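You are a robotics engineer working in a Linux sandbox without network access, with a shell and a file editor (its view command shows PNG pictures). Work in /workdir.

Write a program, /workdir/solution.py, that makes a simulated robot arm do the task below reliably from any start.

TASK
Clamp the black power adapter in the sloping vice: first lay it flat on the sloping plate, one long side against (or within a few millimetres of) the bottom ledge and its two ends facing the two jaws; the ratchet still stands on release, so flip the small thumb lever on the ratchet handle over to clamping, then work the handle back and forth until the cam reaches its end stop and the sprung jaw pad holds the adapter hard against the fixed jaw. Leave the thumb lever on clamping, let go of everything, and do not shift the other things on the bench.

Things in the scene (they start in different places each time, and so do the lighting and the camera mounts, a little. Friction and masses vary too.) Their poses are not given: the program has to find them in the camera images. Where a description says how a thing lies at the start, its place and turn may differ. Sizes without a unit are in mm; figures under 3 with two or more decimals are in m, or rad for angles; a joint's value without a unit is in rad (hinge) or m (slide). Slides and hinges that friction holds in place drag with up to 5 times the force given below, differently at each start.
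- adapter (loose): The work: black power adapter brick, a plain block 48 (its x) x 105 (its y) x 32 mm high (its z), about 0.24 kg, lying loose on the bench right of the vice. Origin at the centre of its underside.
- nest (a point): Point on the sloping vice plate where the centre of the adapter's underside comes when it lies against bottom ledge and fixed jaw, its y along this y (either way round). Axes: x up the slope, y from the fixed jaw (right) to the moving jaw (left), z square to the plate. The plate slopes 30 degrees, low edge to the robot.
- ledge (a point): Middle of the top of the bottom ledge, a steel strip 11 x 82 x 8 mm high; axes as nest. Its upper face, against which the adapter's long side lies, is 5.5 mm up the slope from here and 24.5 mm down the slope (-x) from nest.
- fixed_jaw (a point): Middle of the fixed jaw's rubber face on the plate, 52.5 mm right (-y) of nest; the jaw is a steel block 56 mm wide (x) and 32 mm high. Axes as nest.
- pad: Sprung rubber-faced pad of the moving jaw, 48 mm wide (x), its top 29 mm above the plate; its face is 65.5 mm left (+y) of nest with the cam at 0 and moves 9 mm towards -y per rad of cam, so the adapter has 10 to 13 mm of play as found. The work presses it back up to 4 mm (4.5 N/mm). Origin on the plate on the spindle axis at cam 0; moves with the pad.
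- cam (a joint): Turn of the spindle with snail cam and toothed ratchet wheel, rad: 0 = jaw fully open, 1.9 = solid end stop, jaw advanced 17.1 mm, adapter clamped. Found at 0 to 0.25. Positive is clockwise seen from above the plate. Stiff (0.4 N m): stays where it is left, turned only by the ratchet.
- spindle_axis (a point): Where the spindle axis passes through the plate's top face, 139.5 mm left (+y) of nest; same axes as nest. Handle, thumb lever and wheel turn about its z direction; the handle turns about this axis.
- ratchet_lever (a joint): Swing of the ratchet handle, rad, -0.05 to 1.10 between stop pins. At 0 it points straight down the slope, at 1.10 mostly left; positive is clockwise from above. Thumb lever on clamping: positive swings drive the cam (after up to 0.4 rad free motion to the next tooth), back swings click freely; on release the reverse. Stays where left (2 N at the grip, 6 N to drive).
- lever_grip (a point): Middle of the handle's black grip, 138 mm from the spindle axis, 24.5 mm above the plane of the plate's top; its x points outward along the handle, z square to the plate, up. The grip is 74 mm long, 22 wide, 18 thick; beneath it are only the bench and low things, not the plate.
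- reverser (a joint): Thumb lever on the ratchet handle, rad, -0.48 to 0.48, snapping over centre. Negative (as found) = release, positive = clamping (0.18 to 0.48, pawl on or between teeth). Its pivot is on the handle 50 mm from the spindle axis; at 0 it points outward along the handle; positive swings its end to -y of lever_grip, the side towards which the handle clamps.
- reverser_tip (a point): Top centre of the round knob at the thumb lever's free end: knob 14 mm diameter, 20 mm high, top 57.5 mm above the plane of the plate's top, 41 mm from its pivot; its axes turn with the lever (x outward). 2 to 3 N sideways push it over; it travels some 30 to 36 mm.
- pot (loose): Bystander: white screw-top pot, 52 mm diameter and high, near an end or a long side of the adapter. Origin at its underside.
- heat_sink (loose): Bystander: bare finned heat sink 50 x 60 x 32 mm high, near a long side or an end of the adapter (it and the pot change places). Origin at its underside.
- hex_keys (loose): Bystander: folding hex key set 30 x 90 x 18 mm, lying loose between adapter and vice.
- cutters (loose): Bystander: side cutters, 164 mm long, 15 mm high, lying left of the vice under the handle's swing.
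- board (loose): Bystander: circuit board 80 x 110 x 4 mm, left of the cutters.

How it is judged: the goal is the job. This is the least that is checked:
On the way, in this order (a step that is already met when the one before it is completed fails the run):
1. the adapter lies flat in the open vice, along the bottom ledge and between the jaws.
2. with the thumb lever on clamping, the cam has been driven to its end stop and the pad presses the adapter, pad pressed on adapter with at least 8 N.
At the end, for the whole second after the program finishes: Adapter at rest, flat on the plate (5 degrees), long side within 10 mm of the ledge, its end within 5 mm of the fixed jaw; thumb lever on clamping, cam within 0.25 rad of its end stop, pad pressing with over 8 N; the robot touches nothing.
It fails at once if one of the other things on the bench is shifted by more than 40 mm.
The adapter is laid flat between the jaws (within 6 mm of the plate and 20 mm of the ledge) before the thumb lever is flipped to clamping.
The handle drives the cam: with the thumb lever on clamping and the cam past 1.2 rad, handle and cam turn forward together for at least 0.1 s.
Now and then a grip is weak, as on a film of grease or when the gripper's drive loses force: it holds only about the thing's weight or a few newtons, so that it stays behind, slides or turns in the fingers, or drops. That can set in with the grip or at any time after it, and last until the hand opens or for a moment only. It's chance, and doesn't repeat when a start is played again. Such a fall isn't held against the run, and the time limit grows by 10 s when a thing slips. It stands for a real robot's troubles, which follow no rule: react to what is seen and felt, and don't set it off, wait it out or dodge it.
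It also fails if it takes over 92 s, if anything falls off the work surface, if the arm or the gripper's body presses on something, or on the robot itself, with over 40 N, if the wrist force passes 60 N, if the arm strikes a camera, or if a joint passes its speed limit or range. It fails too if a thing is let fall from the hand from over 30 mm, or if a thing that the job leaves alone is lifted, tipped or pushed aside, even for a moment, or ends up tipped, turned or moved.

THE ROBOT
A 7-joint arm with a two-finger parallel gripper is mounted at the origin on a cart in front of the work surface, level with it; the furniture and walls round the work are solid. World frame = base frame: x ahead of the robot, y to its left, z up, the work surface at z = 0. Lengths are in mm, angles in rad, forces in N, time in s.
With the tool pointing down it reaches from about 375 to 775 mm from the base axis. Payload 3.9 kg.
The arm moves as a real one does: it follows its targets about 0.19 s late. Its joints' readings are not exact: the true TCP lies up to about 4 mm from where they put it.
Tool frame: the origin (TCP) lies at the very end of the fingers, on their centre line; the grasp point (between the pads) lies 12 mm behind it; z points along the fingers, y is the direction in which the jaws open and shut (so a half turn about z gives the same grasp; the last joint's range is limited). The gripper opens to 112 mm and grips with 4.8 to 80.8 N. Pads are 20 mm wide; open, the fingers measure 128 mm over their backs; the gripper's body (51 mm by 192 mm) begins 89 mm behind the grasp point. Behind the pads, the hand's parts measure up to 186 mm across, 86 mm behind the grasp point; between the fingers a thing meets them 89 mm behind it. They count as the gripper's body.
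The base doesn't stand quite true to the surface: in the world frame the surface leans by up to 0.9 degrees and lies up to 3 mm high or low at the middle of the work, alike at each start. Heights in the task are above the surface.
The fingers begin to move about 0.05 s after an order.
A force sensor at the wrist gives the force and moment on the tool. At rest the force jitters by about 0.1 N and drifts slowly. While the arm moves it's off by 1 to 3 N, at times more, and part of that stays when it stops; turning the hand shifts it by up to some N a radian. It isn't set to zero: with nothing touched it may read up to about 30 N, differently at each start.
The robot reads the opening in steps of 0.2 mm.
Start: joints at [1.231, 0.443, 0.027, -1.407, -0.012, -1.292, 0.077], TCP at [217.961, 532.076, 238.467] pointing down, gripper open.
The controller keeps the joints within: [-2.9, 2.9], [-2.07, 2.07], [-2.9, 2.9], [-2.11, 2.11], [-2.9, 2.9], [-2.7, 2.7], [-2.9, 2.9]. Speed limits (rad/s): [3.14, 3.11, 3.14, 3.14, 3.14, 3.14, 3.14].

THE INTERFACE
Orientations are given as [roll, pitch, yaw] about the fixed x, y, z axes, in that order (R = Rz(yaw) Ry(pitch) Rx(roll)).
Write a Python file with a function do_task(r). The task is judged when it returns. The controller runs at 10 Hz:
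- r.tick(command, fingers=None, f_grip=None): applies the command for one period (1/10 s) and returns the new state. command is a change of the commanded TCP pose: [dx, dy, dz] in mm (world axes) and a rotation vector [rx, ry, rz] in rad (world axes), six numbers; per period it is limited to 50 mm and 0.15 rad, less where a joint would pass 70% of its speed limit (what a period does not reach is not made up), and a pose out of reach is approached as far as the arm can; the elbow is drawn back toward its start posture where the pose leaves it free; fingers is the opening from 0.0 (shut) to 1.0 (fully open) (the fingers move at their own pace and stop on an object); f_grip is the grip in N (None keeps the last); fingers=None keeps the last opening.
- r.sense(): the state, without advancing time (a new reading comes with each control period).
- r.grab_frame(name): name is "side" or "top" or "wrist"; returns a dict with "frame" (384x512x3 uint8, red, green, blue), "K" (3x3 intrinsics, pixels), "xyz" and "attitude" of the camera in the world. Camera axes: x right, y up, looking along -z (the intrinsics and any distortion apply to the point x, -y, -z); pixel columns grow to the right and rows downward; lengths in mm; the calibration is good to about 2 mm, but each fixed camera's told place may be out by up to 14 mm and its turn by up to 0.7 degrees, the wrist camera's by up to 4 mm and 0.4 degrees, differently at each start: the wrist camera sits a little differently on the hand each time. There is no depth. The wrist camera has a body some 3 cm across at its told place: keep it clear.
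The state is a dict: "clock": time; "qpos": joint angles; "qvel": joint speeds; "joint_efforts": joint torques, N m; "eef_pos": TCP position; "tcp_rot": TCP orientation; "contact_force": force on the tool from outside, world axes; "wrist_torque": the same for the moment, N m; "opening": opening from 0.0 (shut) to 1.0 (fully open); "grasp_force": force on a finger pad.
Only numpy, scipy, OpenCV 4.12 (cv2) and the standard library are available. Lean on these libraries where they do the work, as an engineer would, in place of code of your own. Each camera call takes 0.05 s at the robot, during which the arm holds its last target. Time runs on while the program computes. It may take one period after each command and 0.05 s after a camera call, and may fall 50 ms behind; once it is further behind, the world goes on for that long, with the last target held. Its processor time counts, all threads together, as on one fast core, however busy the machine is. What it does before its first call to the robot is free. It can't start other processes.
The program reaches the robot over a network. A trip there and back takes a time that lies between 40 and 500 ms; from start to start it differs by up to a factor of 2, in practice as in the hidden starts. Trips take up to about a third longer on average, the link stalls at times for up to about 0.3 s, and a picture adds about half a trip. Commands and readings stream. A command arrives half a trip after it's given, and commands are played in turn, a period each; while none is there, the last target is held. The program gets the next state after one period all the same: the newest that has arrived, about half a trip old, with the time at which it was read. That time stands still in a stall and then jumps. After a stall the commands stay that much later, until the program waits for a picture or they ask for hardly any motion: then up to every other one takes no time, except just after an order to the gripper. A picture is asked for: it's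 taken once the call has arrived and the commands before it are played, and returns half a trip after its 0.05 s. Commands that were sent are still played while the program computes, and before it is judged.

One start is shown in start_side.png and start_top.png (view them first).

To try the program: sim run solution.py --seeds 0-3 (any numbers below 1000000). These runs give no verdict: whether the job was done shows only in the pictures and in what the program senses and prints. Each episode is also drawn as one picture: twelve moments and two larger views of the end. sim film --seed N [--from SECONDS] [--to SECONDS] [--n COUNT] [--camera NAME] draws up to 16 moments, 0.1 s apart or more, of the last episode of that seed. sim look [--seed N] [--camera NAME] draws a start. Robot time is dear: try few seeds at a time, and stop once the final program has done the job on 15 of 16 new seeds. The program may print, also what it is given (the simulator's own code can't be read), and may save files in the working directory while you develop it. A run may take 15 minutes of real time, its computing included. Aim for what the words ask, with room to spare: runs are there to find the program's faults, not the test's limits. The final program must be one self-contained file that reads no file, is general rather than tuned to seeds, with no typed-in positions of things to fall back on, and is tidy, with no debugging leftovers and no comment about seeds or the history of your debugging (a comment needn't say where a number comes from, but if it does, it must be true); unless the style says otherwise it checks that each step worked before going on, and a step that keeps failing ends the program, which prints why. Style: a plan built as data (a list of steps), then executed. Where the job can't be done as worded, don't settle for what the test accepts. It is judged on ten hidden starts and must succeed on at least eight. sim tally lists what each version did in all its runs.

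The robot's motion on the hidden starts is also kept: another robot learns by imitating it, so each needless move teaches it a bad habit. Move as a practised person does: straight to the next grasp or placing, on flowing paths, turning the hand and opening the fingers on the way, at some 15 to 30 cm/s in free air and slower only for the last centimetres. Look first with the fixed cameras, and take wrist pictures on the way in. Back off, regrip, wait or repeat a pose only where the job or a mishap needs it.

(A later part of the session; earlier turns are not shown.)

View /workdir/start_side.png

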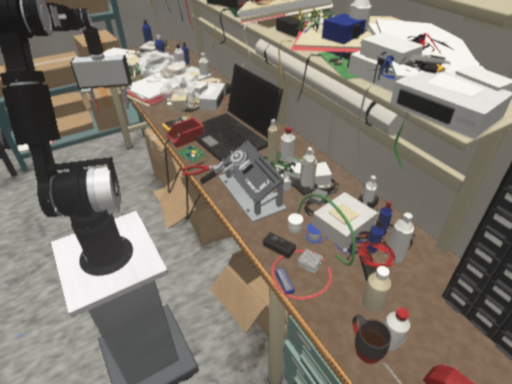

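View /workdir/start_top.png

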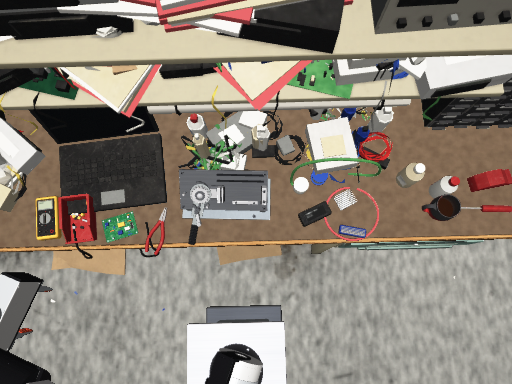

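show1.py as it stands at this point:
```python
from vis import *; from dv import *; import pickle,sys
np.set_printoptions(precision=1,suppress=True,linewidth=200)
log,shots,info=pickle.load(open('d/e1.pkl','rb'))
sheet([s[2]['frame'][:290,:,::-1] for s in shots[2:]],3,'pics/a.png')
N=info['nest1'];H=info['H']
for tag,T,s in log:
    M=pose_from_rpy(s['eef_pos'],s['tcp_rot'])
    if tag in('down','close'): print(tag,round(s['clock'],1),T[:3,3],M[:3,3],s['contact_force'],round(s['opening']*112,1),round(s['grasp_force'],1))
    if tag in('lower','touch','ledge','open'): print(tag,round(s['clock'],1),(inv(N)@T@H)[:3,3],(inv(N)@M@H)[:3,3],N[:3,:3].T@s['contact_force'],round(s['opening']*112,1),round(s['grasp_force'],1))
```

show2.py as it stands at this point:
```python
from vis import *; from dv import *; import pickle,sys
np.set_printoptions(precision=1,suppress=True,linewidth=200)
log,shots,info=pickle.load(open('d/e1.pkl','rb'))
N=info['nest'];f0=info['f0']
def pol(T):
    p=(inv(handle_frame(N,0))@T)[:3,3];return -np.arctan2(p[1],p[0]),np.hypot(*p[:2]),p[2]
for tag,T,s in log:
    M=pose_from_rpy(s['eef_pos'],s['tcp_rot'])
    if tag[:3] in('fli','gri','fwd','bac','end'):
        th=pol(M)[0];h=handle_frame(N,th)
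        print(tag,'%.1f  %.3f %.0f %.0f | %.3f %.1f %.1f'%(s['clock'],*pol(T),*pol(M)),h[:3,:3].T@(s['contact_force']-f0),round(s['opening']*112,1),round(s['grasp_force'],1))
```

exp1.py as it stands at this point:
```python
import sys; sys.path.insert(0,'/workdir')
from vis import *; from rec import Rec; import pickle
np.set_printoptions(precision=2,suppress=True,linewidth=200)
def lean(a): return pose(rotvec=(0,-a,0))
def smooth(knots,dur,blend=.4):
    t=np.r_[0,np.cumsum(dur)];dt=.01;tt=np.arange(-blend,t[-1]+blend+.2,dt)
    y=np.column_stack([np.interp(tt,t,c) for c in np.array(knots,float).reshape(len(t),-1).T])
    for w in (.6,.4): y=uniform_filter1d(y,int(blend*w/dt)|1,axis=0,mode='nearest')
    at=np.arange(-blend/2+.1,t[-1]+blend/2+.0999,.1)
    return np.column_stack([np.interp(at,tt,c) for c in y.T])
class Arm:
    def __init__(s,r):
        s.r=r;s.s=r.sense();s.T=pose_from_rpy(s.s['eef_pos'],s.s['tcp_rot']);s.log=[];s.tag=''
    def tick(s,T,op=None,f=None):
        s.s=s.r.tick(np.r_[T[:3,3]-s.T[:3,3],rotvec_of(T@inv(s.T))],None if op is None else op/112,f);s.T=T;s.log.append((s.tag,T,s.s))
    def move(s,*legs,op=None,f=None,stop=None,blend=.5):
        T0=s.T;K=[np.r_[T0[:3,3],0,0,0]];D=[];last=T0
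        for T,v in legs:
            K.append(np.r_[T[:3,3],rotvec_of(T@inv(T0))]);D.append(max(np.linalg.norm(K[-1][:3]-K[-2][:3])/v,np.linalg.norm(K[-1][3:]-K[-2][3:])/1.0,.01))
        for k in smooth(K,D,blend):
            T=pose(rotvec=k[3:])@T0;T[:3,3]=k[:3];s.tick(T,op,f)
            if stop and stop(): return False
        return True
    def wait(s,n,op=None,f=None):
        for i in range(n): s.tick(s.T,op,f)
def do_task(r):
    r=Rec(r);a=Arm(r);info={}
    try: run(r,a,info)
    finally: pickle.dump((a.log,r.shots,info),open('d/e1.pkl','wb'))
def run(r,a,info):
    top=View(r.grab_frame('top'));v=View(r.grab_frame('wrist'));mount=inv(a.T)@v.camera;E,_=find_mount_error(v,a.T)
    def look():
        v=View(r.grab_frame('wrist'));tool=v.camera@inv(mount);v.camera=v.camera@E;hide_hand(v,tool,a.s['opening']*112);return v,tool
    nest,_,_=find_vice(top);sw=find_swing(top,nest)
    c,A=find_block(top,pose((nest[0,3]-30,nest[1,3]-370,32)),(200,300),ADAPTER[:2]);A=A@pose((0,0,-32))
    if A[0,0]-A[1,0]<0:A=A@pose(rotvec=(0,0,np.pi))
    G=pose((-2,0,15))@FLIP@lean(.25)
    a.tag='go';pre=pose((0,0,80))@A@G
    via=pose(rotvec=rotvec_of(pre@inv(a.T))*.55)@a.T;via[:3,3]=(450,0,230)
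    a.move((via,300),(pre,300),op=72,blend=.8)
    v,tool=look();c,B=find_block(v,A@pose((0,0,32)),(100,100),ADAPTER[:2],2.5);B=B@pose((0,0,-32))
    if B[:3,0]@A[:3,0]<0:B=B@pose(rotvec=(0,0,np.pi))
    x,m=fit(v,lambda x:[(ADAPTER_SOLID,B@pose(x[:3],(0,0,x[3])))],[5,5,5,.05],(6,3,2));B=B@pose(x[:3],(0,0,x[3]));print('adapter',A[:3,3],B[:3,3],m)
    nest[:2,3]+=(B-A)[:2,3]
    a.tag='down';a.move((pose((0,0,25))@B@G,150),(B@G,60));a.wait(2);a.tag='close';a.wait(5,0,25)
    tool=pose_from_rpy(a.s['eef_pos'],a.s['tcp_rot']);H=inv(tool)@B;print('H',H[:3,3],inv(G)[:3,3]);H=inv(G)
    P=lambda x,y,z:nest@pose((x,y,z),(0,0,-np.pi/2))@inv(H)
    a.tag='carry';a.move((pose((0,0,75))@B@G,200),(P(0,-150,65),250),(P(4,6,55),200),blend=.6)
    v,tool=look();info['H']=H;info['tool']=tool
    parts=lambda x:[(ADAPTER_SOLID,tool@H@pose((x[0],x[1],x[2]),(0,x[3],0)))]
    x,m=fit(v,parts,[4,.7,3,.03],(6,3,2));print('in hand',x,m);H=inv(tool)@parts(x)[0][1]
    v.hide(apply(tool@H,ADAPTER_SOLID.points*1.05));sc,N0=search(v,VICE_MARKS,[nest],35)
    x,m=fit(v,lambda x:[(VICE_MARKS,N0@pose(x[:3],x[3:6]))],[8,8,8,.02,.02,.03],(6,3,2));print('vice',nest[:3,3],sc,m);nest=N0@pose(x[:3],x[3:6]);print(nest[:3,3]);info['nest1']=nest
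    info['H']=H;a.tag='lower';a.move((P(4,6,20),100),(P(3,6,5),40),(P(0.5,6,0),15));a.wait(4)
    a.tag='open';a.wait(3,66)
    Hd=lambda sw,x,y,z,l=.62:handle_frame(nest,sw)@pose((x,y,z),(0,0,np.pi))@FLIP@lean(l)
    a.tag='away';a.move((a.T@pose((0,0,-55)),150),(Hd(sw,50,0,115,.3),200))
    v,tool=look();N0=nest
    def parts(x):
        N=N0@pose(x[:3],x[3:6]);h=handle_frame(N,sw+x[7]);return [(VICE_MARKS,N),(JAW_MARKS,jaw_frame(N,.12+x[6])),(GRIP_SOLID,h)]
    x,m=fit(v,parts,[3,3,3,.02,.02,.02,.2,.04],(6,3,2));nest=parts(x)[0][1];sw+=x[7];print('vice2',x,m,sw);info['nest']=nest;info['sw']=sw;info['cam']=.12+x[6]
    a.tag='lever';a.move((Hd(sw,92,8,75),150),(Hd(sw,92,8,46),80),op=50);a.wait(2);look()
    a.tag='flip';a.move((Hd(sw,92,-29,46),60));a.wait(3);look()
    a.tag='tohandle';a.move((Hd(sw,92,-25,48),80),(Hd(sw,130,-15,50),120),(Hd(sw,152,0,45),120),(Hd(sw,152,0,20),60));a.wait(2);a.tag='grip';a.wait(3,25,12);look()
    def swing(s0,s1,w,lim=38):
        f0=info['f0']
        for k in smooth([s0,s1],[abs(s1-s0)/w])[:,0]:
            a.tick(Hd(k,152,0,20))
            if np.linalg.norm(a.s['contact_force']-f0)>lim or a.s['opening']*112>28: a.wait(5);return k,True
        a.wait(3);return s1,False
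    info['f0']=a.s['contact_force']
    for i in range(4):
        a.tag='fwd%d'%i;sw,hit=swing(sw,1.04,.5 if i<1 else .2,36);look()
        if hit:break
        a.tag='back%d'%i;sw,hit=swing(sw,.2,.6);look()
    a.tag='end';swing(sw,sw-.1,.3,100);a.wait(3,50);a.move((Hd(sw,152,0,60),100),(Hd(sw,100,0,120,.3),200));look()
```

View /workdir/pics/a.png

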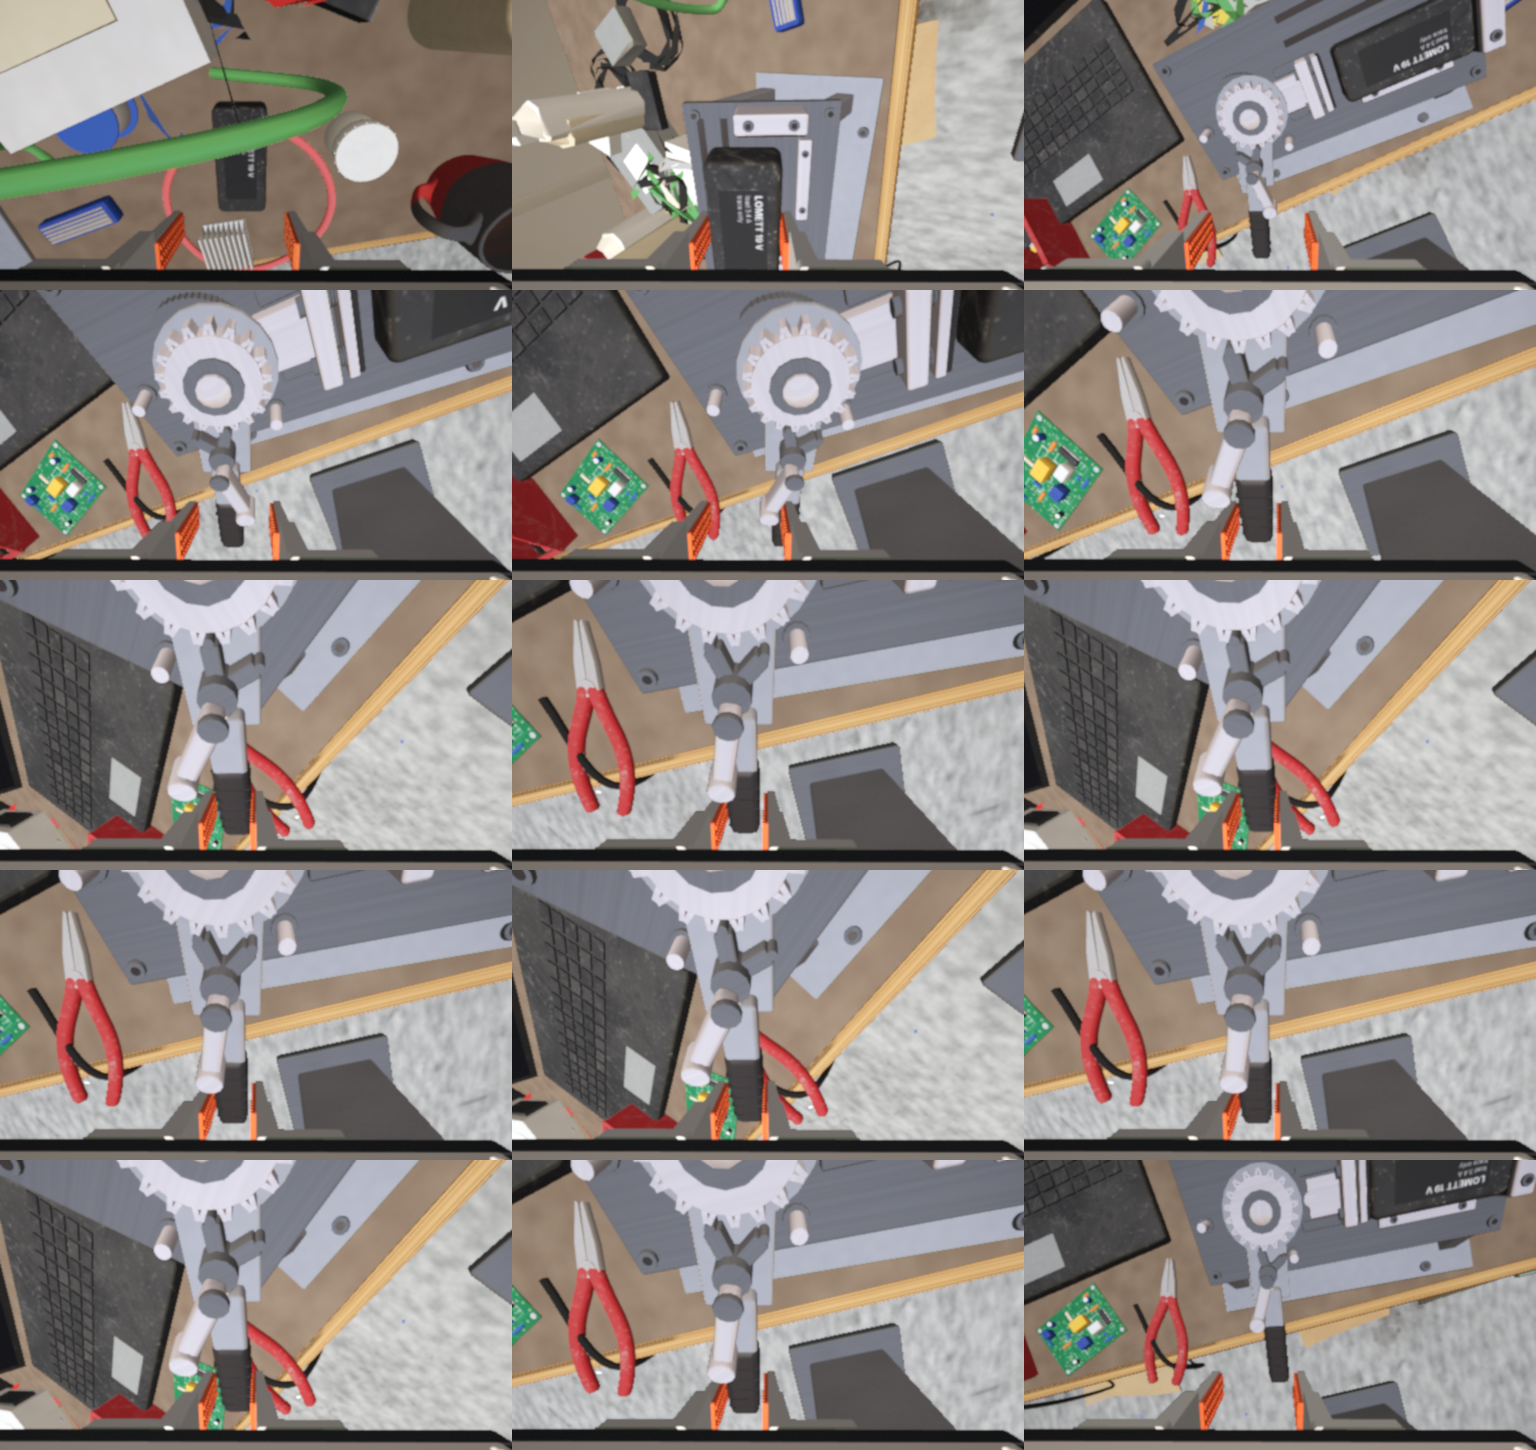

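```bash
cd /workdir; python3 - <<'E'
s=open('exp1.py').read()
s=s.replace("sw,hit=swing(sw,1.04,.5 if i<1 else .2,36)","sw,hit=swing(sw,1.04,.8 if i<2 else .25,36)").replace("swing(sw,.2,.6)","swing(sw,.08,1.0)").replace("a.wait(3,25,12)","a.wait(3,25,11)")
s=s.replace("pre=pose((0,0,80))@A@G","pre=A@pose((-35,0,80))@G")
open('exp1.py','w').write(s)
E
sim run exp1.py --seeds 3; python3 show1.py | grep -v down;  python3 show2.py | grep -v -e flip -e end | cut -c1-100
```

View /workdir/pics/a.png

```text
seed 3: ran (41.65 s, 0.26 s of it while the program computed)
  peaks (forces smoothed over 0.04 s; joint_speed as a share of its limit): {'wrist_N': 29.43, 'joint_speed': 0.47}
  printed:
    adapter [ 503.12 -426.59    0.  ] [ 506.59 -412.77   -0.28] [np.float64(1.0)]
    H [ 6.26 -0.02 12.17] [ 5.65 -0.   14.04]
    in hand [ 2.17  0.11  3.71 -0.02] [np.float64(1.0)]
    vice [559.09 -69.77 104.  ] 0.434426873922348 [np.float64(0.9880952380952381)]
    [555.51 -70.58 107.02]
    vice2 [ 1.67  2.15  0.36 -0.02  0.   -0.   -0.03 -0.01] [np.float64(0.8878504672897196), np.float64(0.7857142857142857), np.float64(0.57)] 0.7699390931118952
seed 3 drawn, picture: /workdir/pics/film_16_3.png
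1 run
close 6.6 [ 505.7 -411.    14.7] [ 505.6 -410.4   14. ] [ 2.7 -0.6  0.4] 72.0 0.0
close 6.7 [ 505.7 -411.    14.7] [ 505.1 -410.    12.5] [ 2.7 -0.5  0.2] 67.0 0.0
close 6.8 [ 505.7 -411.    14.7] [ 504.8 -409.8   11.7] [ 2.9 -0.8 -0.2] 56.4 0.0
close 6.9 [ 505.7 -411.    14.7] [ 504.9 -409.9   12.1] [ 3.1 -0.3 -3.2] 47.8 24.9
close 7.0 [ 505.7 -411.    14.7] [ 505.3 -410.    13.1] [ 2.9 -0.7 -2.8] 47.8 24.9
lower 9.9 [ 7.5  5.4 53.6] [ 8.8  5.7 54.6] [ 0.5 -1.1 -3.8] 47.8 24.9
lower 10.0 [ 7.3  5.4 51.6] [ 8.5  5.6 54.6] [ 0.6 -1.2 -3.8] 47.8 24.9
lower 10.1 [ 6.8  5.5 46.6] [ 8.7  5.6 54.6] [ 0.6 -0.9 -4. ] 47.8 24.9
lower 10.2 [ 6.   5.7 38.7] [ 9.9  5.5 54.6] [ 0.9 -1.3 -3.3] 47.8 24.9
lower 10.3 [ 5.   5.8 29.8] [10.7  6.6 51.6] [ 1.3 -2.  -2.9] 47.8 24.9
lower 10.4 [ 4.3  5.9 22. ] [ 9.3  7.  45.2] [ 0.3 -1.1 -3.6] 47.8 24.9
lower 10.5 [ 3.8  6.  16.2] [ 7.7  6.1 37.4] [-0.4 -1.6 -3.2] 47.8 24.9
lower 10.6 [ 3.4  6.  11.7] [ 6.7  6.3 29.4] [ 0.7 -0.5 -4. ] 47.8 24.9
lower 10.7 [3.1 6.  8.1] [ 5.6  6.4 22. ] [ 0.4 -1.4 -4.2] 47.8 24.9
lower 10.8 [2.7 6.  5.3] [ 4.4  6.8 16.7] [ 0.4 -0.9 -4.6] 47.8 24.9
lower 10.9 [2.1 6.  3.3] [ 3.   7.1 11.9] [ 1.  -0.7 -4.2] 47.8 24.9
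lower 11.0 [1.5 6.  1.9] [1.8 7.1 8.2] [ 0.5 -0.9 -3.8] 47.8 24.9
lower 11.1 [0.9 6.  0.9] [0.8 7.1 5.5] [ 0.7 -0.9 -3.5] 47.8 24.9
lower 11.1 [0.6 6.  0.3] [0.6 7.1 5. ] [ 0.6 -0.8 -4.5] 47.8 24.9
lower 11.2 [0.5 6.  0. ] [0.7 6.8 2.3] [ 0.5 -0.9 -3.9] 47.8 24.9
lower 11.4 [ 0.5  6.  -0. ] [1.1 6.5 1.6] [ 0.6 -1.  -3.9] 47.8 24.9
lower 11.5 [ 0.5  6.  -0. ] [1.2 6.7 1. ] [ 0.3 -1.2 -4. ] 47.8 24.9
lower 11.6 [ 0.5  6.  -0. ] [1.4 6.8 0.6] [ 0.5 -0.8 -3.8] 47.8 24.9
lower 11.7 [ 0.5  6.  -0. ] [1.2 5.4 0.6] [ 0.6 -1.1 -3.8] 47.8 24.9
lower 11.8 [ 0.5  6.  -0. ] [1.  4.8 0.5] [ 0.4 -1.2 -3.8] 47.8 24.9
open 11.8 [ 0.5  6.  -0. ] [1.1 5.  0.5] [ 0.4 -1.2 -3.6] 47.8 24.9
open 12.0 [ 0.5  6.  -0. ] [1.2 5.2 0.4] [ 0.5 -0.9 -3.3] 47.8 24.9
open 12.1 [ 0.5  6.  -0. ] [1.8 5.3 0.4] [ 2.  -1.2 -1.5] 56.6 0.0
grip 19.5  0.770 152 20 | 0.772 152.4 20.8 [ 0.2  0.1 -0. ] 50.0 0.0
grip 19.6  0.770 152 20 | 0.773 152.1 20.7 [ 0.1 -0.  -0.2] 46.6 0.0
grip 19.6  0.770 152 20 | 0.774 152.0 20.6 [0. 0. 0.] 35.5 0.0
fwd0 19.9  0.774 152 20 | 0.774 152.0 20.5 [ 0.1 -0.1  0.1] 25.1 0.0
fwd0 20.0  0.799 152 20 | 0.775 152.0 20.5 [ 0.2 -0.1  0.2] 25.1 0.0
fwd0 20.1  0.854 152 20 | 0.780 152.0 20.5 [ 0.5  0.4 -0. ] 25.1 0.0
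fwd0 20.2  0.929 152 20 | 0.796 151.5 20.2 [1.4 5.5 0.1] 25.1 2.6
fwd0 20.3  0.994 152 20 | 0.835 151.5 20.1 [0.4 5.3 4.8] 25.1 2.6
fwd0 20.4  1.030 152 20 | 0.897 151.5 19.5 [-0.9  6.1  5.3] 25.1 2.7
fwd0 20.5  1.040 152 20 | 0.958 151.6 18.8 [-2.   5.   5.2] 25.1 2.6
fwd0 20.6  1.040 152 20 | 0.997 151.6 18.3 [-1.1  5.4  3.9] 25.1 2.6
fwd0 20.7  1.040 152 20 | 1.022 151.6 18.1 [-1.1  5.8  4.9] 25.1 2.5
fwd0 20.8  1.040 152 20 | 1.032 151.6 18.0 [-1.4  5.4  4.7] 25.1 2.5
fwd0 20.9  1.040 152 20 | 1.037 151.6 18.0 [-2.1  4.8  4.6] 25.1 2.5
back0 21.2  1.035 152 20 | 1.040 151.6 17.9 [-1.7  5.   3.9] 25.1 2.5
back0 21.3  1.004 152 20 | 1.041 151.6 17.9 [-2.   5.2  4.2] 25.1 2.5
back0 21.4  0.935 152 20 | 1.040 151.6 17.9 [-0.7  3.8  3.2] 25.1 1.8
back0 21.5  0.840 152 20 | 1.015 150.9 17.5 [-0.  -5.4  2.8] 25.1 1.9
back0 21.6  0.740 152 20 | 0.974 151.0 17.5 [ 0.4 -3.5  0.7] 25.1 1.8
back0 21.7  0.640 152 20 | 0.901 150.8 18.1 [ 1.7 -4.6 -2.8] 25.1 2.0
back0 21.8  0.540 152 20 | 0.812 150.3 19.1 [ 2.3 -4.6 -3.7] 25.1 2.1
back0 21.9  0.440 152 20 | 0.728 150.1 19.6 [ 2.8 -5.  -3.8] 25.1 2.2
back0 22.0  0.340 152 20 | 0.620 150.2 19.7 [ 2.8 -4.5 -1.4] 25.1 2.1
back0 22.1  0.240 152 20 | 0.528 150.3 19.8 [ 1.  -4.6  0.7] 25.1 2.0
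back0 22.2  0.153 152 20 | 0.428 150.4 19.9 [ 0.8 -4.   3.8] 25.1 2.2
back0 22.3  0.099 152 20 | 0.331 150.4 20.1 [ 2.8 -5.1  4.8] 25.1 2.2
back0 22.4  0.081 152 20 | 0.244 150.1 20.0 [ 5.4 -5.6  2.2] 25.1 2.3
back0 22.4  0.080 152 20 | 0.244 150.1 20.0 [ 5.4 -5.6  2.2] 25.1 2.3
back0 22.6  0.080 152 20 | 0.141 148.8 19.5 [ 4.5 -4.9  1.4] 25.1 2.4
back0 22.7  0.080 152 20 | 0.124 148.5 19.4 [ 4.6 -5.1  1.2] 25.1 2.5
back0 22.8  0.080 152 20 | 0.116 148.4 19.4 [ 4.7 -5.6  0.4] 25.1 2.5
fwd1 23.1  0.084 152 20 | 0.109 148.4 19.4 [ 3.2 -5.5  0.2] 25.1 2.4
fwd1 23.2  0.109 152 20 | 0.109 148.5 19.4 [ 3.2 -5.7 -0.1] 25.1 2.4
fwd1 23.3  0.164 152 20 | 0.108 148.5 19.4 [ 3.2 -5.6 -0.1] 25.1 2.4
fwd1 23.4  0.240 152 20 | 0.118 148.9 19.5 [-0.3 -0.5 -0.7] 25.1 0.0
fwd1 23.5  0.320 152 20 | 0.143 150.3 19.7 [-5.2  4.3 -0.6] 25.1 2.1
fwd1 23.6  0.400 152 20 | 0.184 152.5 19.9 [-4.7  4.1  0.4] 25.1 2.1
fwd1 23.7  0.480 152 20 | 0.246 154.0 19.5 [-4.   3.8  1.7] 25.1 2.2
fwd1 23.8  0.560 152 20 | 0.319 154.9 19.0 [-3.5  2.8  1.7] 25.1 2.2
fwd1 23.9  0.640 152 20 | 0.381 154.9 18.9 [-3.9  6.1  2.5] 25.1 3.9
fwd1 24.0  0.720 152 20 | 0.464 154.8 18.9 [-0.6  6.  -1. ] 25.1 3.7
fwd1 24.1  0.800 152 20 | 0.546 154.7 18.8 [ 3.6  7.5 -1.6] 25.1 3.9
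fwd1 24.2  0.880 152 20 | 0.644 154.6 18.7 [ 4.4  6.6 -3.3] 25.1 3.9
fwd1 24.3  0.956 152 20 | 0.711 154.6 18.6 [ 5.5  7.5 -4.3] 25.1 4.0
fwd1 24.4  1.011 152 20 | 0.797 154.5 18.4 [ 4.4  8.8 -3.2] 25.1 4.0
fwd1 24.5  1.036 152 20 | 0.873 154.4 18.3 [ 5.7  7.8 -4.8] 25.1 4.0
fwd1 24.6  1.040 152 20 | 0.937 154.4 18.2 [ 5.3  8.2 -6.3] 25.1 4.0
fwd1 24.7  1.040 152 20 | 0.978 154.3 18.1 [ 5.   8.3 -5.8] 25.1 4.0
fwd1 24.8  1.040 152 20 | 1.000 154.3 18.2 [ 6.   8.2 -6.5] 25.1 4.0
fwd1 24.9  1.040 152 20 | 1.008 154.3 18.2 [ 5.7  8.2 -5.8] 25.1 4.0
back1 25.2  1.035 152 20 | 1.015 154.2 18.1 [ 5.5  8.2 -5.5] 25.1 4.0
back1 25.3  1.004 152 20 | 1.015 154.3 18.1 [ 5.7  8.1 -5.7] 25.1 4.0
back1 25.4  0.935 152 20 | 1.015 154.3 18.1 [ 5.7  8.1 -5.7] 25.1 4.0
back1 25.5  0.840 152 20 | 0.995 152.7 18.0 [-0.3 -0.1  0.3] 25.1 1.7
back1 25.6  0.740 152 20 | 0.958 152.5 18.0 [ 3.  -4.6 -3. ] 25.1 2.1
back1 25.7  0.640 152 20 | 0.894 152.0 18.6 [ 2.5 -3.6 -3.2] 25.1 2.2
back1 25.8  0.540 152 20 | 0.807 151.3 19.5 [ 2.7 -5.5 -2.9] 25.1 2.1
back1 25.9  0.440 152 20 | 0.735 150.6 20.2 [ 2.9 -4.7 -2.1] 25.1 2.2
back1 26.0  0.340 152 20 | 0.624 150.5 20.7 [ 4.1 -5.1 -3.4] 25.1 2.1
back1 26.1  0.240 152 20 | 0.515 150.6 20.8 [ 3.1 -5.2  0.1] 25.1 2.0
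back1 26.2  0.153 152 20 | 0.423 150.6 20.9 [ 1.2 -5.3  1.4] 25.1 2.3
back1 26.3  0.099 152 20 | 0.343 150.7 21.0 [ 2.3 -5.4  2.2] 25.1 2.3
back1 26.4  0.081 152 20 | 0.256 150.4 21.0 [ 2.8 -4.4  0.2] 25.1 2.2
back1 26.5  0.080 152 20 | 0.182 149.4 20.6 [ 5.1 -5.3  1.4] 25.1 2.3
back1 26.6  0.080 152 20 | 0.134 148.7 20.4 [ 3.9 -4.9  0.5] 25.1 2.3
back1 26.7  0.080 152 20 | 0.119 148.6 20.4 [ 5.5 -5.4  0.3] 25.1 2.5
back1 26.8  0.080 152 20 | 0.110 148.4 20.4 [ 4.4 -5.2  0.6] 25.1 2.5
fwd2 27.1  0.081 152 20 | 0.106 148.4 20.4 [ 4.8 -5.4  0.6] 25.1 2.5
fwd2 27.2  0.089 152 20 | 0.105 148.5 20.4 [ 4.8 -5.3  0.6] 25.1 2.5
fwd2 27.3  0.106 152 20 | 0.105 148.4 20.4 [ 4.9 -5.3  0.7] 25.1 2.5
fwd2 27.4  0.130 152 20 | 0.105 148.5 20.4 [ 4.7 -5.2  0.4] 25.1 2.4
fwd2 27.5  0.155 152 20 | 0.113 148.7 20.4 [ 0.1 -0.1 -0.6] 25.1 0.0
fwd2 27.6  0.180 152 20 | 0.128 149.4 20.5 [-4.7  4.7 -0.3] 25.1 2.3
fwd2 27.7  0.205 152 20 | 0.138 150.1 20.6 [-4.4  4.5 -0.2] 25.1 2.1
fwd2 27.8  0.230 152 20 | 0.149 150.9 20.7 [-4.2  4.  -0.2] 25.1 2.1
fwd2 27.9  0.255 152 20 | 0.165 151.6 20.7 [-4.2  4.  -0.3] 25.1 2.1
fwd2 28.0  0.280 152 20 | 0.189 152.7 20.7 [-4.3  4.1 -0.2] 25.1 2.1
fwd2 28.1  0.305 152 20 | 0.211 153.6 20.7 [-3.8  4.3  0. ] 25.1 2.1
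fwd2 28.2  0.330 152 20 | 0.235 154.0 20.5 [-4.2  4.5  1.3] 25.1 2.1
fwd2 28.3  0.355 152 20 | 0.259 154.4 20.2 [-3.7  4.   2.2] 25.1 2.1
fwd2 28.4  0.380 152 20 | 0.282 154.8 20.0 [-3.9  4.   2.4] 25.1 2.1
fwd2 28.5  0.405 152 20 | 0.305 155.2 19.7 [-3.5  3.6  2.1] 25.1 2.1
fwd2 28.6  0.430 152 20 | 0.326 155.4 19.5 [-4.8  6.8  3.6] 25.1 3.4
fwd2 28.7  0.455 152 20 | 0.348 155.3 19.5 [-3.2  6.3  2.7] 25.1 3.4
fwd2 28.8  0.480 152 20 | 0.371 155.3 19.5 [-3.6  6.3  3.3] 25.1 3.5
fwd2 28.9  0.505 152 20 | 0.398 155.3 19.5 [-2.6  6.4  2. ] 25.1 3.5
fwd2 29.0  0.530 152 20 | 0.425 155.2 19.5 [-2.5  6.9  2. ] 25.1 3.5
fwd2 29.1  0.555 152 20 | 0.448 155.2 19.5 [-1.6  7.1  1.8] 25.1 3.6
fwd2 29.2  0.580 152 20 | 0.474 155.2 19.5 [0.2 7.2 1. ] 25.1 3.6
fwd2 29.3  0.605 152 20 | 0.500 155.2 19.4 [0.4 7.3 1.3] 25.1 3.6
fwd2 29.4  0.630 152 20 | 0.525 155.1 19.4 [1.3 6.9 1.2] 25.1 3.7
fwd2 29.5  0.655 152 20 | 0.554 155.1 19.4 [ 3.2  7.5 -0.4] 25.1 3.7
fwd2 29.6  0.680 152 20 | 0.579 155.1 19.4 [ 3.9  7.6 -0.9] 25.1 3.8
fwd2 29.7  0.705 152 20 | 0.603 155.1 19.3 [ 5.   7.4 -2. ] 25.1 3.8
fwd2 29.8  0.730 152 20 | 0.632 155.1 19.3 [ 5.   7.6 -1.2] 25.1 3.9
fwd2 29.9  0.755 152 20 | 0.658 155.0 19.3 [ 3.7  8.  -1.9] 25.1 3.9
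fwd2 30.0  0.780 152 20 | 0.677 155.0 19.2 [ 4.7  7.9 -1.2] 25.1 3.9
fwd2 30.1  0.805 152 20 | 0.706 155.0 19.2 [ 4.7  8.1 -1.8] 25.1 3.9
fwd2 30.2  0.830 152 20 | 0.731 155.0 19.1 [ 4.7  8.1 -1.9] 25.1 3.9
fwd2 30.3  0.855 152 20 | 0.758 155.0 19.1 [ 5.1  8.7 -2.2] 25.1 3.9
fwd2 30.4  0.880 152 20 | 0.781 154.9 19.0 [ 5.   8.5 -2.4] 25.1 3.9
fwd2 30.5  0.905 152 20 | 0.806 154.9 19.0 [ 5.6  8.5 -3.3] 25.1 3.9
fwd2 30.6  0.930 152 20 | 0.831 154.9 19.0 [ 4.8  8.4 -2.9] 25.1 4.0
fwd2 30.7  0.955 152 20 | 0.858 154.9 18.9 [ 5.4  7.6 -2.9] 25.1 4.0
fwd2 30.8  0.980 152 20 | 0.882 154.9 18.9 [ 5.8  7.9 -3.2] 25.1 4.0
fwd2 30.9  1.005 152 20 | 0.905 154.9 18.8 [ 5.1  7.9 -3.9] 25.1 4.0
fwd2 31.0  1.025 152 20 | 0.930 154.8 18.8 [ 6.   8.  -3.8] 25.1 4.0
fwd2 31.1  1.037 152 20 | 0.954 154.8 18.7 [ 5.9  8.3 -4.5] 25.1 4.1
fwd2 31.2  1.040 152 20 | 0.973 154.8 18.7 [ 6.3  8.3 -4.3] 25.1 4.1
fwd2 31.3  1.040 152 20 | 0.989 154.8 18.7 [ 6.7  8.4 -4.8] 25.1 4.2
fwd2 31.4  1.040 152 20 | 0.999 154.8 18.7 [ 6.4  8.3 -5.5] 25.1 4.2
fwd2 31.5  1.040 152 20 | 1.005 154.8 18.6 [ 6.5  8.4 -4.9] 25.1 4.2
fwd2 31.6  1.040 152 20 | 1.006 154.8 18.6 [ 6.2  8.5 -4.9] 25.1 4.2
back2 31.9  1.035 152 20 | 1.007 154.8 18.6 [ 6.1  8.6 -4.8] 25.1 4.2
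back2 32.0  1.004 152 20 | 1.007 154.8 18.6 [ 6.2  8.7 -4.8] 25.1 4.2
back2 32.1  0.935 152 20 | 1.007 154.8 18.6 [ 6.3  8.6 -4.8] 25.1 4.2
back2 32.2  0.840 152 20 | 0.988 153.3 18.3 [ 1.2 -1.5  0.1] 25.1 0.8
back2 32.3  0.740 152 20 | 0.952 153.0 18.3 [ 3.1 -5.7 -1.8] 25.1 2.2
back2 32.4  0.640 152 20 | 0.889 152.5 18.8 [ 3.  -3.6 -2.7] 25.1 2.2
back2 32.5  0.540 152 20 | 0.806 151.7 19.6 [ 3.2 -3.8 -2.3] 25.1 2.1
back2 32.6  0.440 152 20 | 0.716 150.9 20.5 [ 2.3 -4.2 -3.6] 25.1 2.2
back2 32.7  0.340 152 20 | 0.619 150.8 20.8 [ 1.9 -4.8 -1.8] 25.1 2.1
back2 32.8  0.240 152 20 | 0.518 150.9 20.9 [ 1.9 -5.   0.9] 25.1 2.1
back2 32.8  0.153 152 20 | 0.451 151.0 21.0 [ 2.  -5.1  3.2] 25.1 2.1
back2 33.0  0.099 152 20 | 0.328 151.1 21.1 [ 1.8 -3.7  3.2] 25.1 2.3
back2 33.1  0.081 152 20 | 0.233 150.8 21.1 [ 3.8 -4.5  2.2] 25.1 2.2
back2 33.2  0.080 152 20 | 0.168 150.0 20.8 [ 4.8 -4.8  1.3] 25.1 2.3
back2 33.3  0.080 152 20 | 0.129 149.3 20.6 [ 4.3 -4.9  0.7] 25.1 2.3
back2 33.4  0.080 152 20 | 0.113 149.2 20.6 [ 4.3 -4.9  0.8] 25.1 2.4
back2 33.5  0.080 152 20 | 0.105 149.0 20.6 [ 5.5 -5.3  0.7] 25.1 2.5
fwd3 33.7  0.081 152 20 | 0.101 149.0 20.5 [ 5.2 -5.4  0.7] 25.1 2.5
fwd3 33.8  0.089 152 20 | 0.101 149.0 20.5 [ 5.2 -5.4  0.6] 25.1 2.5
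fwd3 33.9  0.106 152 20 | 0.101 149.0 20.5 [ 5.4 -5.4  0.6] 25.1 2.5
fwd3 34.0  0.130 152 20 | 0.101 149.0 20.5 [ 5.3 -5.4  0.9] 25.1 2.5
fwd3 34.1  0.155 152 20 | 0.104 149.0 20.5 [-0.5 -0.  -0.2] 25.1 0.0
fwd3 34.2  0.180 152 20 | 0.121 149.9 20.7 [-0.3 -0.7 -0.3] 25.1 0.0
fwd3 34.3  0.205 152 20 | 0.128 150.3 20.6 [-4.4  3.8 -0.7] 25.1 2.0
fwd3 34.4  0.230 152 20 | 0.140 151.0 20.7 [-3.8  3.9 -0. ] 25.1 2.1
fwd3 34.5  0.255 152 20 | 0.166 152.2 20.6 [-4.7  3.6  0.3] 25.1 2.1
fwd3 34.6  0.280 152 20 | 0.187 153.0 20.6 [-4.3  3.8  0.2] 25.1 2.1
fwd3 34.7  0.305 152 20 | 0.210 153.9 20.5 [-4.2  4.2  0.8] 25.1 2.1
fwd3 34.8  0.330 152 20 | 0.229 154.4 20.3 [-4.1  3.5  1.6] 25.1 2.1
fwd3 34.9  0.355 152 20 | 0.256 155.1 20.1 [-4.5  3.8  1.7] 25.1 2.1
fwd3 35.0  0.380 152 20 | 0.277 155.6 19.9 [-3.6  3.6  1.5] 25.1 2.1
fwd3 35.1  0.405 152 20 | 0.302 156.1 19.6 [-4.6  4.5  2.8] 25.1 2.6
fwd3 35.2  0.430 152 20 | 0.323 156.0 19.6 [-2.4  7.6  0.1] 25.1 3.7
fwd3 35.3  0.455 152 20 | 0.342 156.0 19.6 [-3.2  7.1  1.1] 25.1 3.7
fwd3 35.4  0.480 152 20 | 0.369 156.0 19.6 [-2.3  7.   0.9] 25.1 3.7
fwd3 35.5  0.505 152 20 | 0.394 155.9 19.5 [-1.5  7.4  0.1] 25.1 3.8
fwd3 35.6  0.530 152 20 | 0.421 155.9 19.5 [-1.4  7.8  0. ] 25.1 3.9
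fwd3 35.7  0.555 152 20 | 0.444 155.9 19.5 [-1.   7.8 -0.4] 25.1 3.9
fwd3 35.8  0.580 152 20 | 0.471 155.8 19.5 [ 0.3  7.8 -0.6] 25.1 4.0
fwd3 35.9  0.605 152 20 | 0.495 155.8 19.5 [ 2.1  7.  -0.9] 25.1 4.1
fwd3 36.0  0.630 152 20 | 0.521 155.8 19.4 [ 2.7  7.5 -2. ] 25.1 4.1
fwd3 36.1  0.655 152 20 | 0.547 155.8 19.4 [ 3.7  8.  -2.2] 25.1 4.2
fwd3 36.2  0.680 152 20 | 0.571 155.7 19.4 [ 4.9  8.5 -3.1] 25.1 4.3
fwd3 36.3  0.705 152 20 | 0.603 155.7 19.4 [ 6.6  8.4 -3.7] 25.1 4.4
fwd3 36.4  0.730 152 20 | 0.626 155.8 19.3 [ 5.6  9.1 -2.9] 25.1 4.4
fwd3 36.5  0.755 152 20 | 0.650 155.7 19.3 [ 5.5  9.1 -3.8] 25.1 4.5
fwd3 36.6  0.780 152 20 | 0.671 155.7 19.2 [ 6.2  9.  -3. ] 25.1 4.5
fwd3 36.7  0.805 152 20 | 0.695 155.7 19.2 [ 6.2  9.  -3.8] 25.1 4.5
fwd3 36.8  0.830 152 20 | 0.720 155.6 19.1 [ 6.  14.  -3.7] 25.1 6.9
fwd3 36.9  0.855 152 20 | 0.734 155.5 19.1 [ 4.9 17.6 -3.7] 25.1 8.7
fwd3 37.0  0.880 152 20 | 0.737 155.5 19.1 [ 4.6 18.3 -4.2] 25.1 9.2
fwd3 37.0  0.905 152 20 | 0.737 155.5 19.1 [ 4.6 18.3 -4.2] 25.1 9.2
fwd3 37.2  0.930 152 20 | 0.780 154.7 18.9 [ 2.7 21.9 -1.5] 34.1 10.9
fwd3 37.3  0.930 152 20 | 0.791 154.4 18.8 [ 0.5 21.7  0.2] 37.4 11.0
fwd3 37.4  0.930 152 20 | 0.809 153.9 18.7 [-1.7 22.3  1.8] 42.9 11.1
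fwd3 37.5  0.930 152 20 | 0.833 153.2 18.6 [-3.3 21.9  4. ] 50.0 11.2
fwd3 37.6  0.930 152 20 | 0.851 152.5 18.5 [-4.5 22.2  4.5] 55.4 11.3
fwd3 37.7  0.930 152 20 | 0.859 152.2 18.5 [-4.6 22.6  5.3] 57.5 11.3
```

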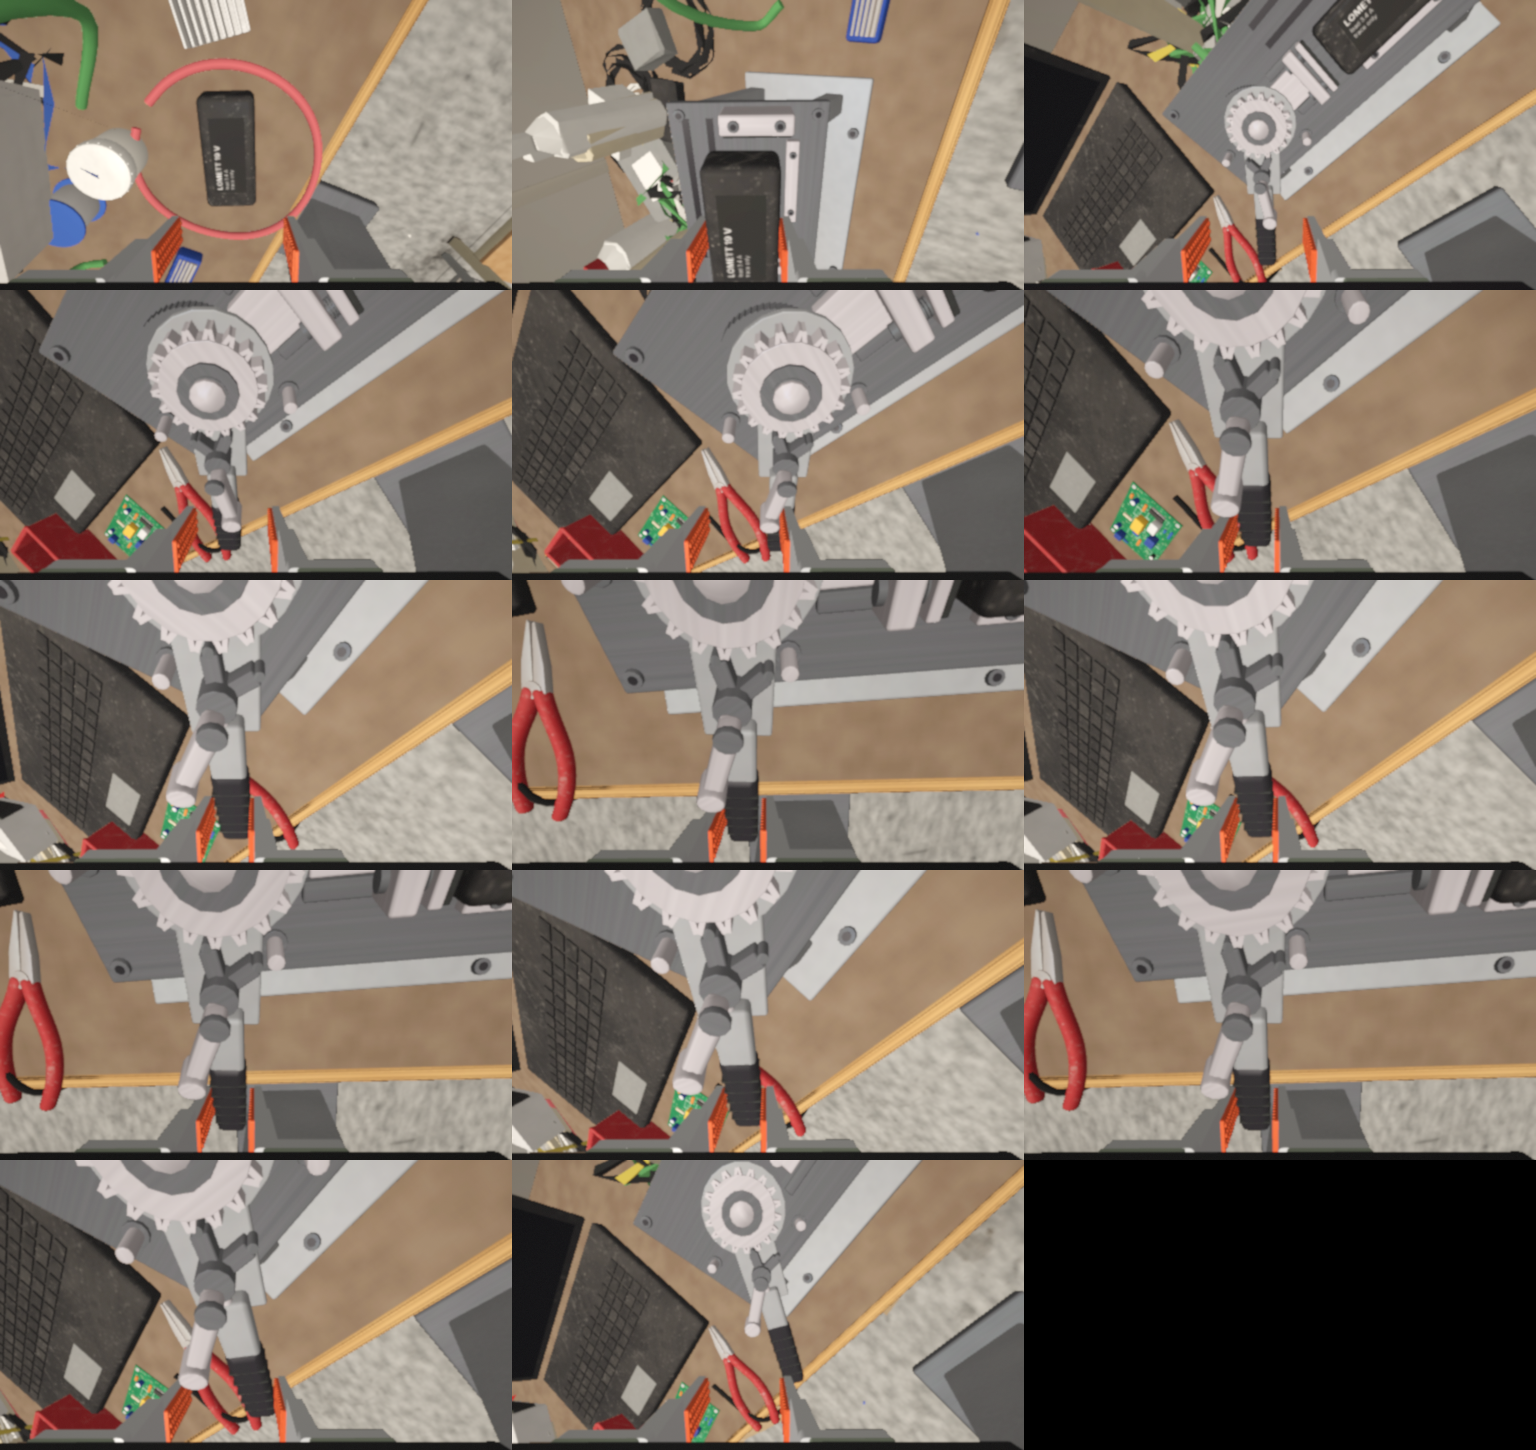

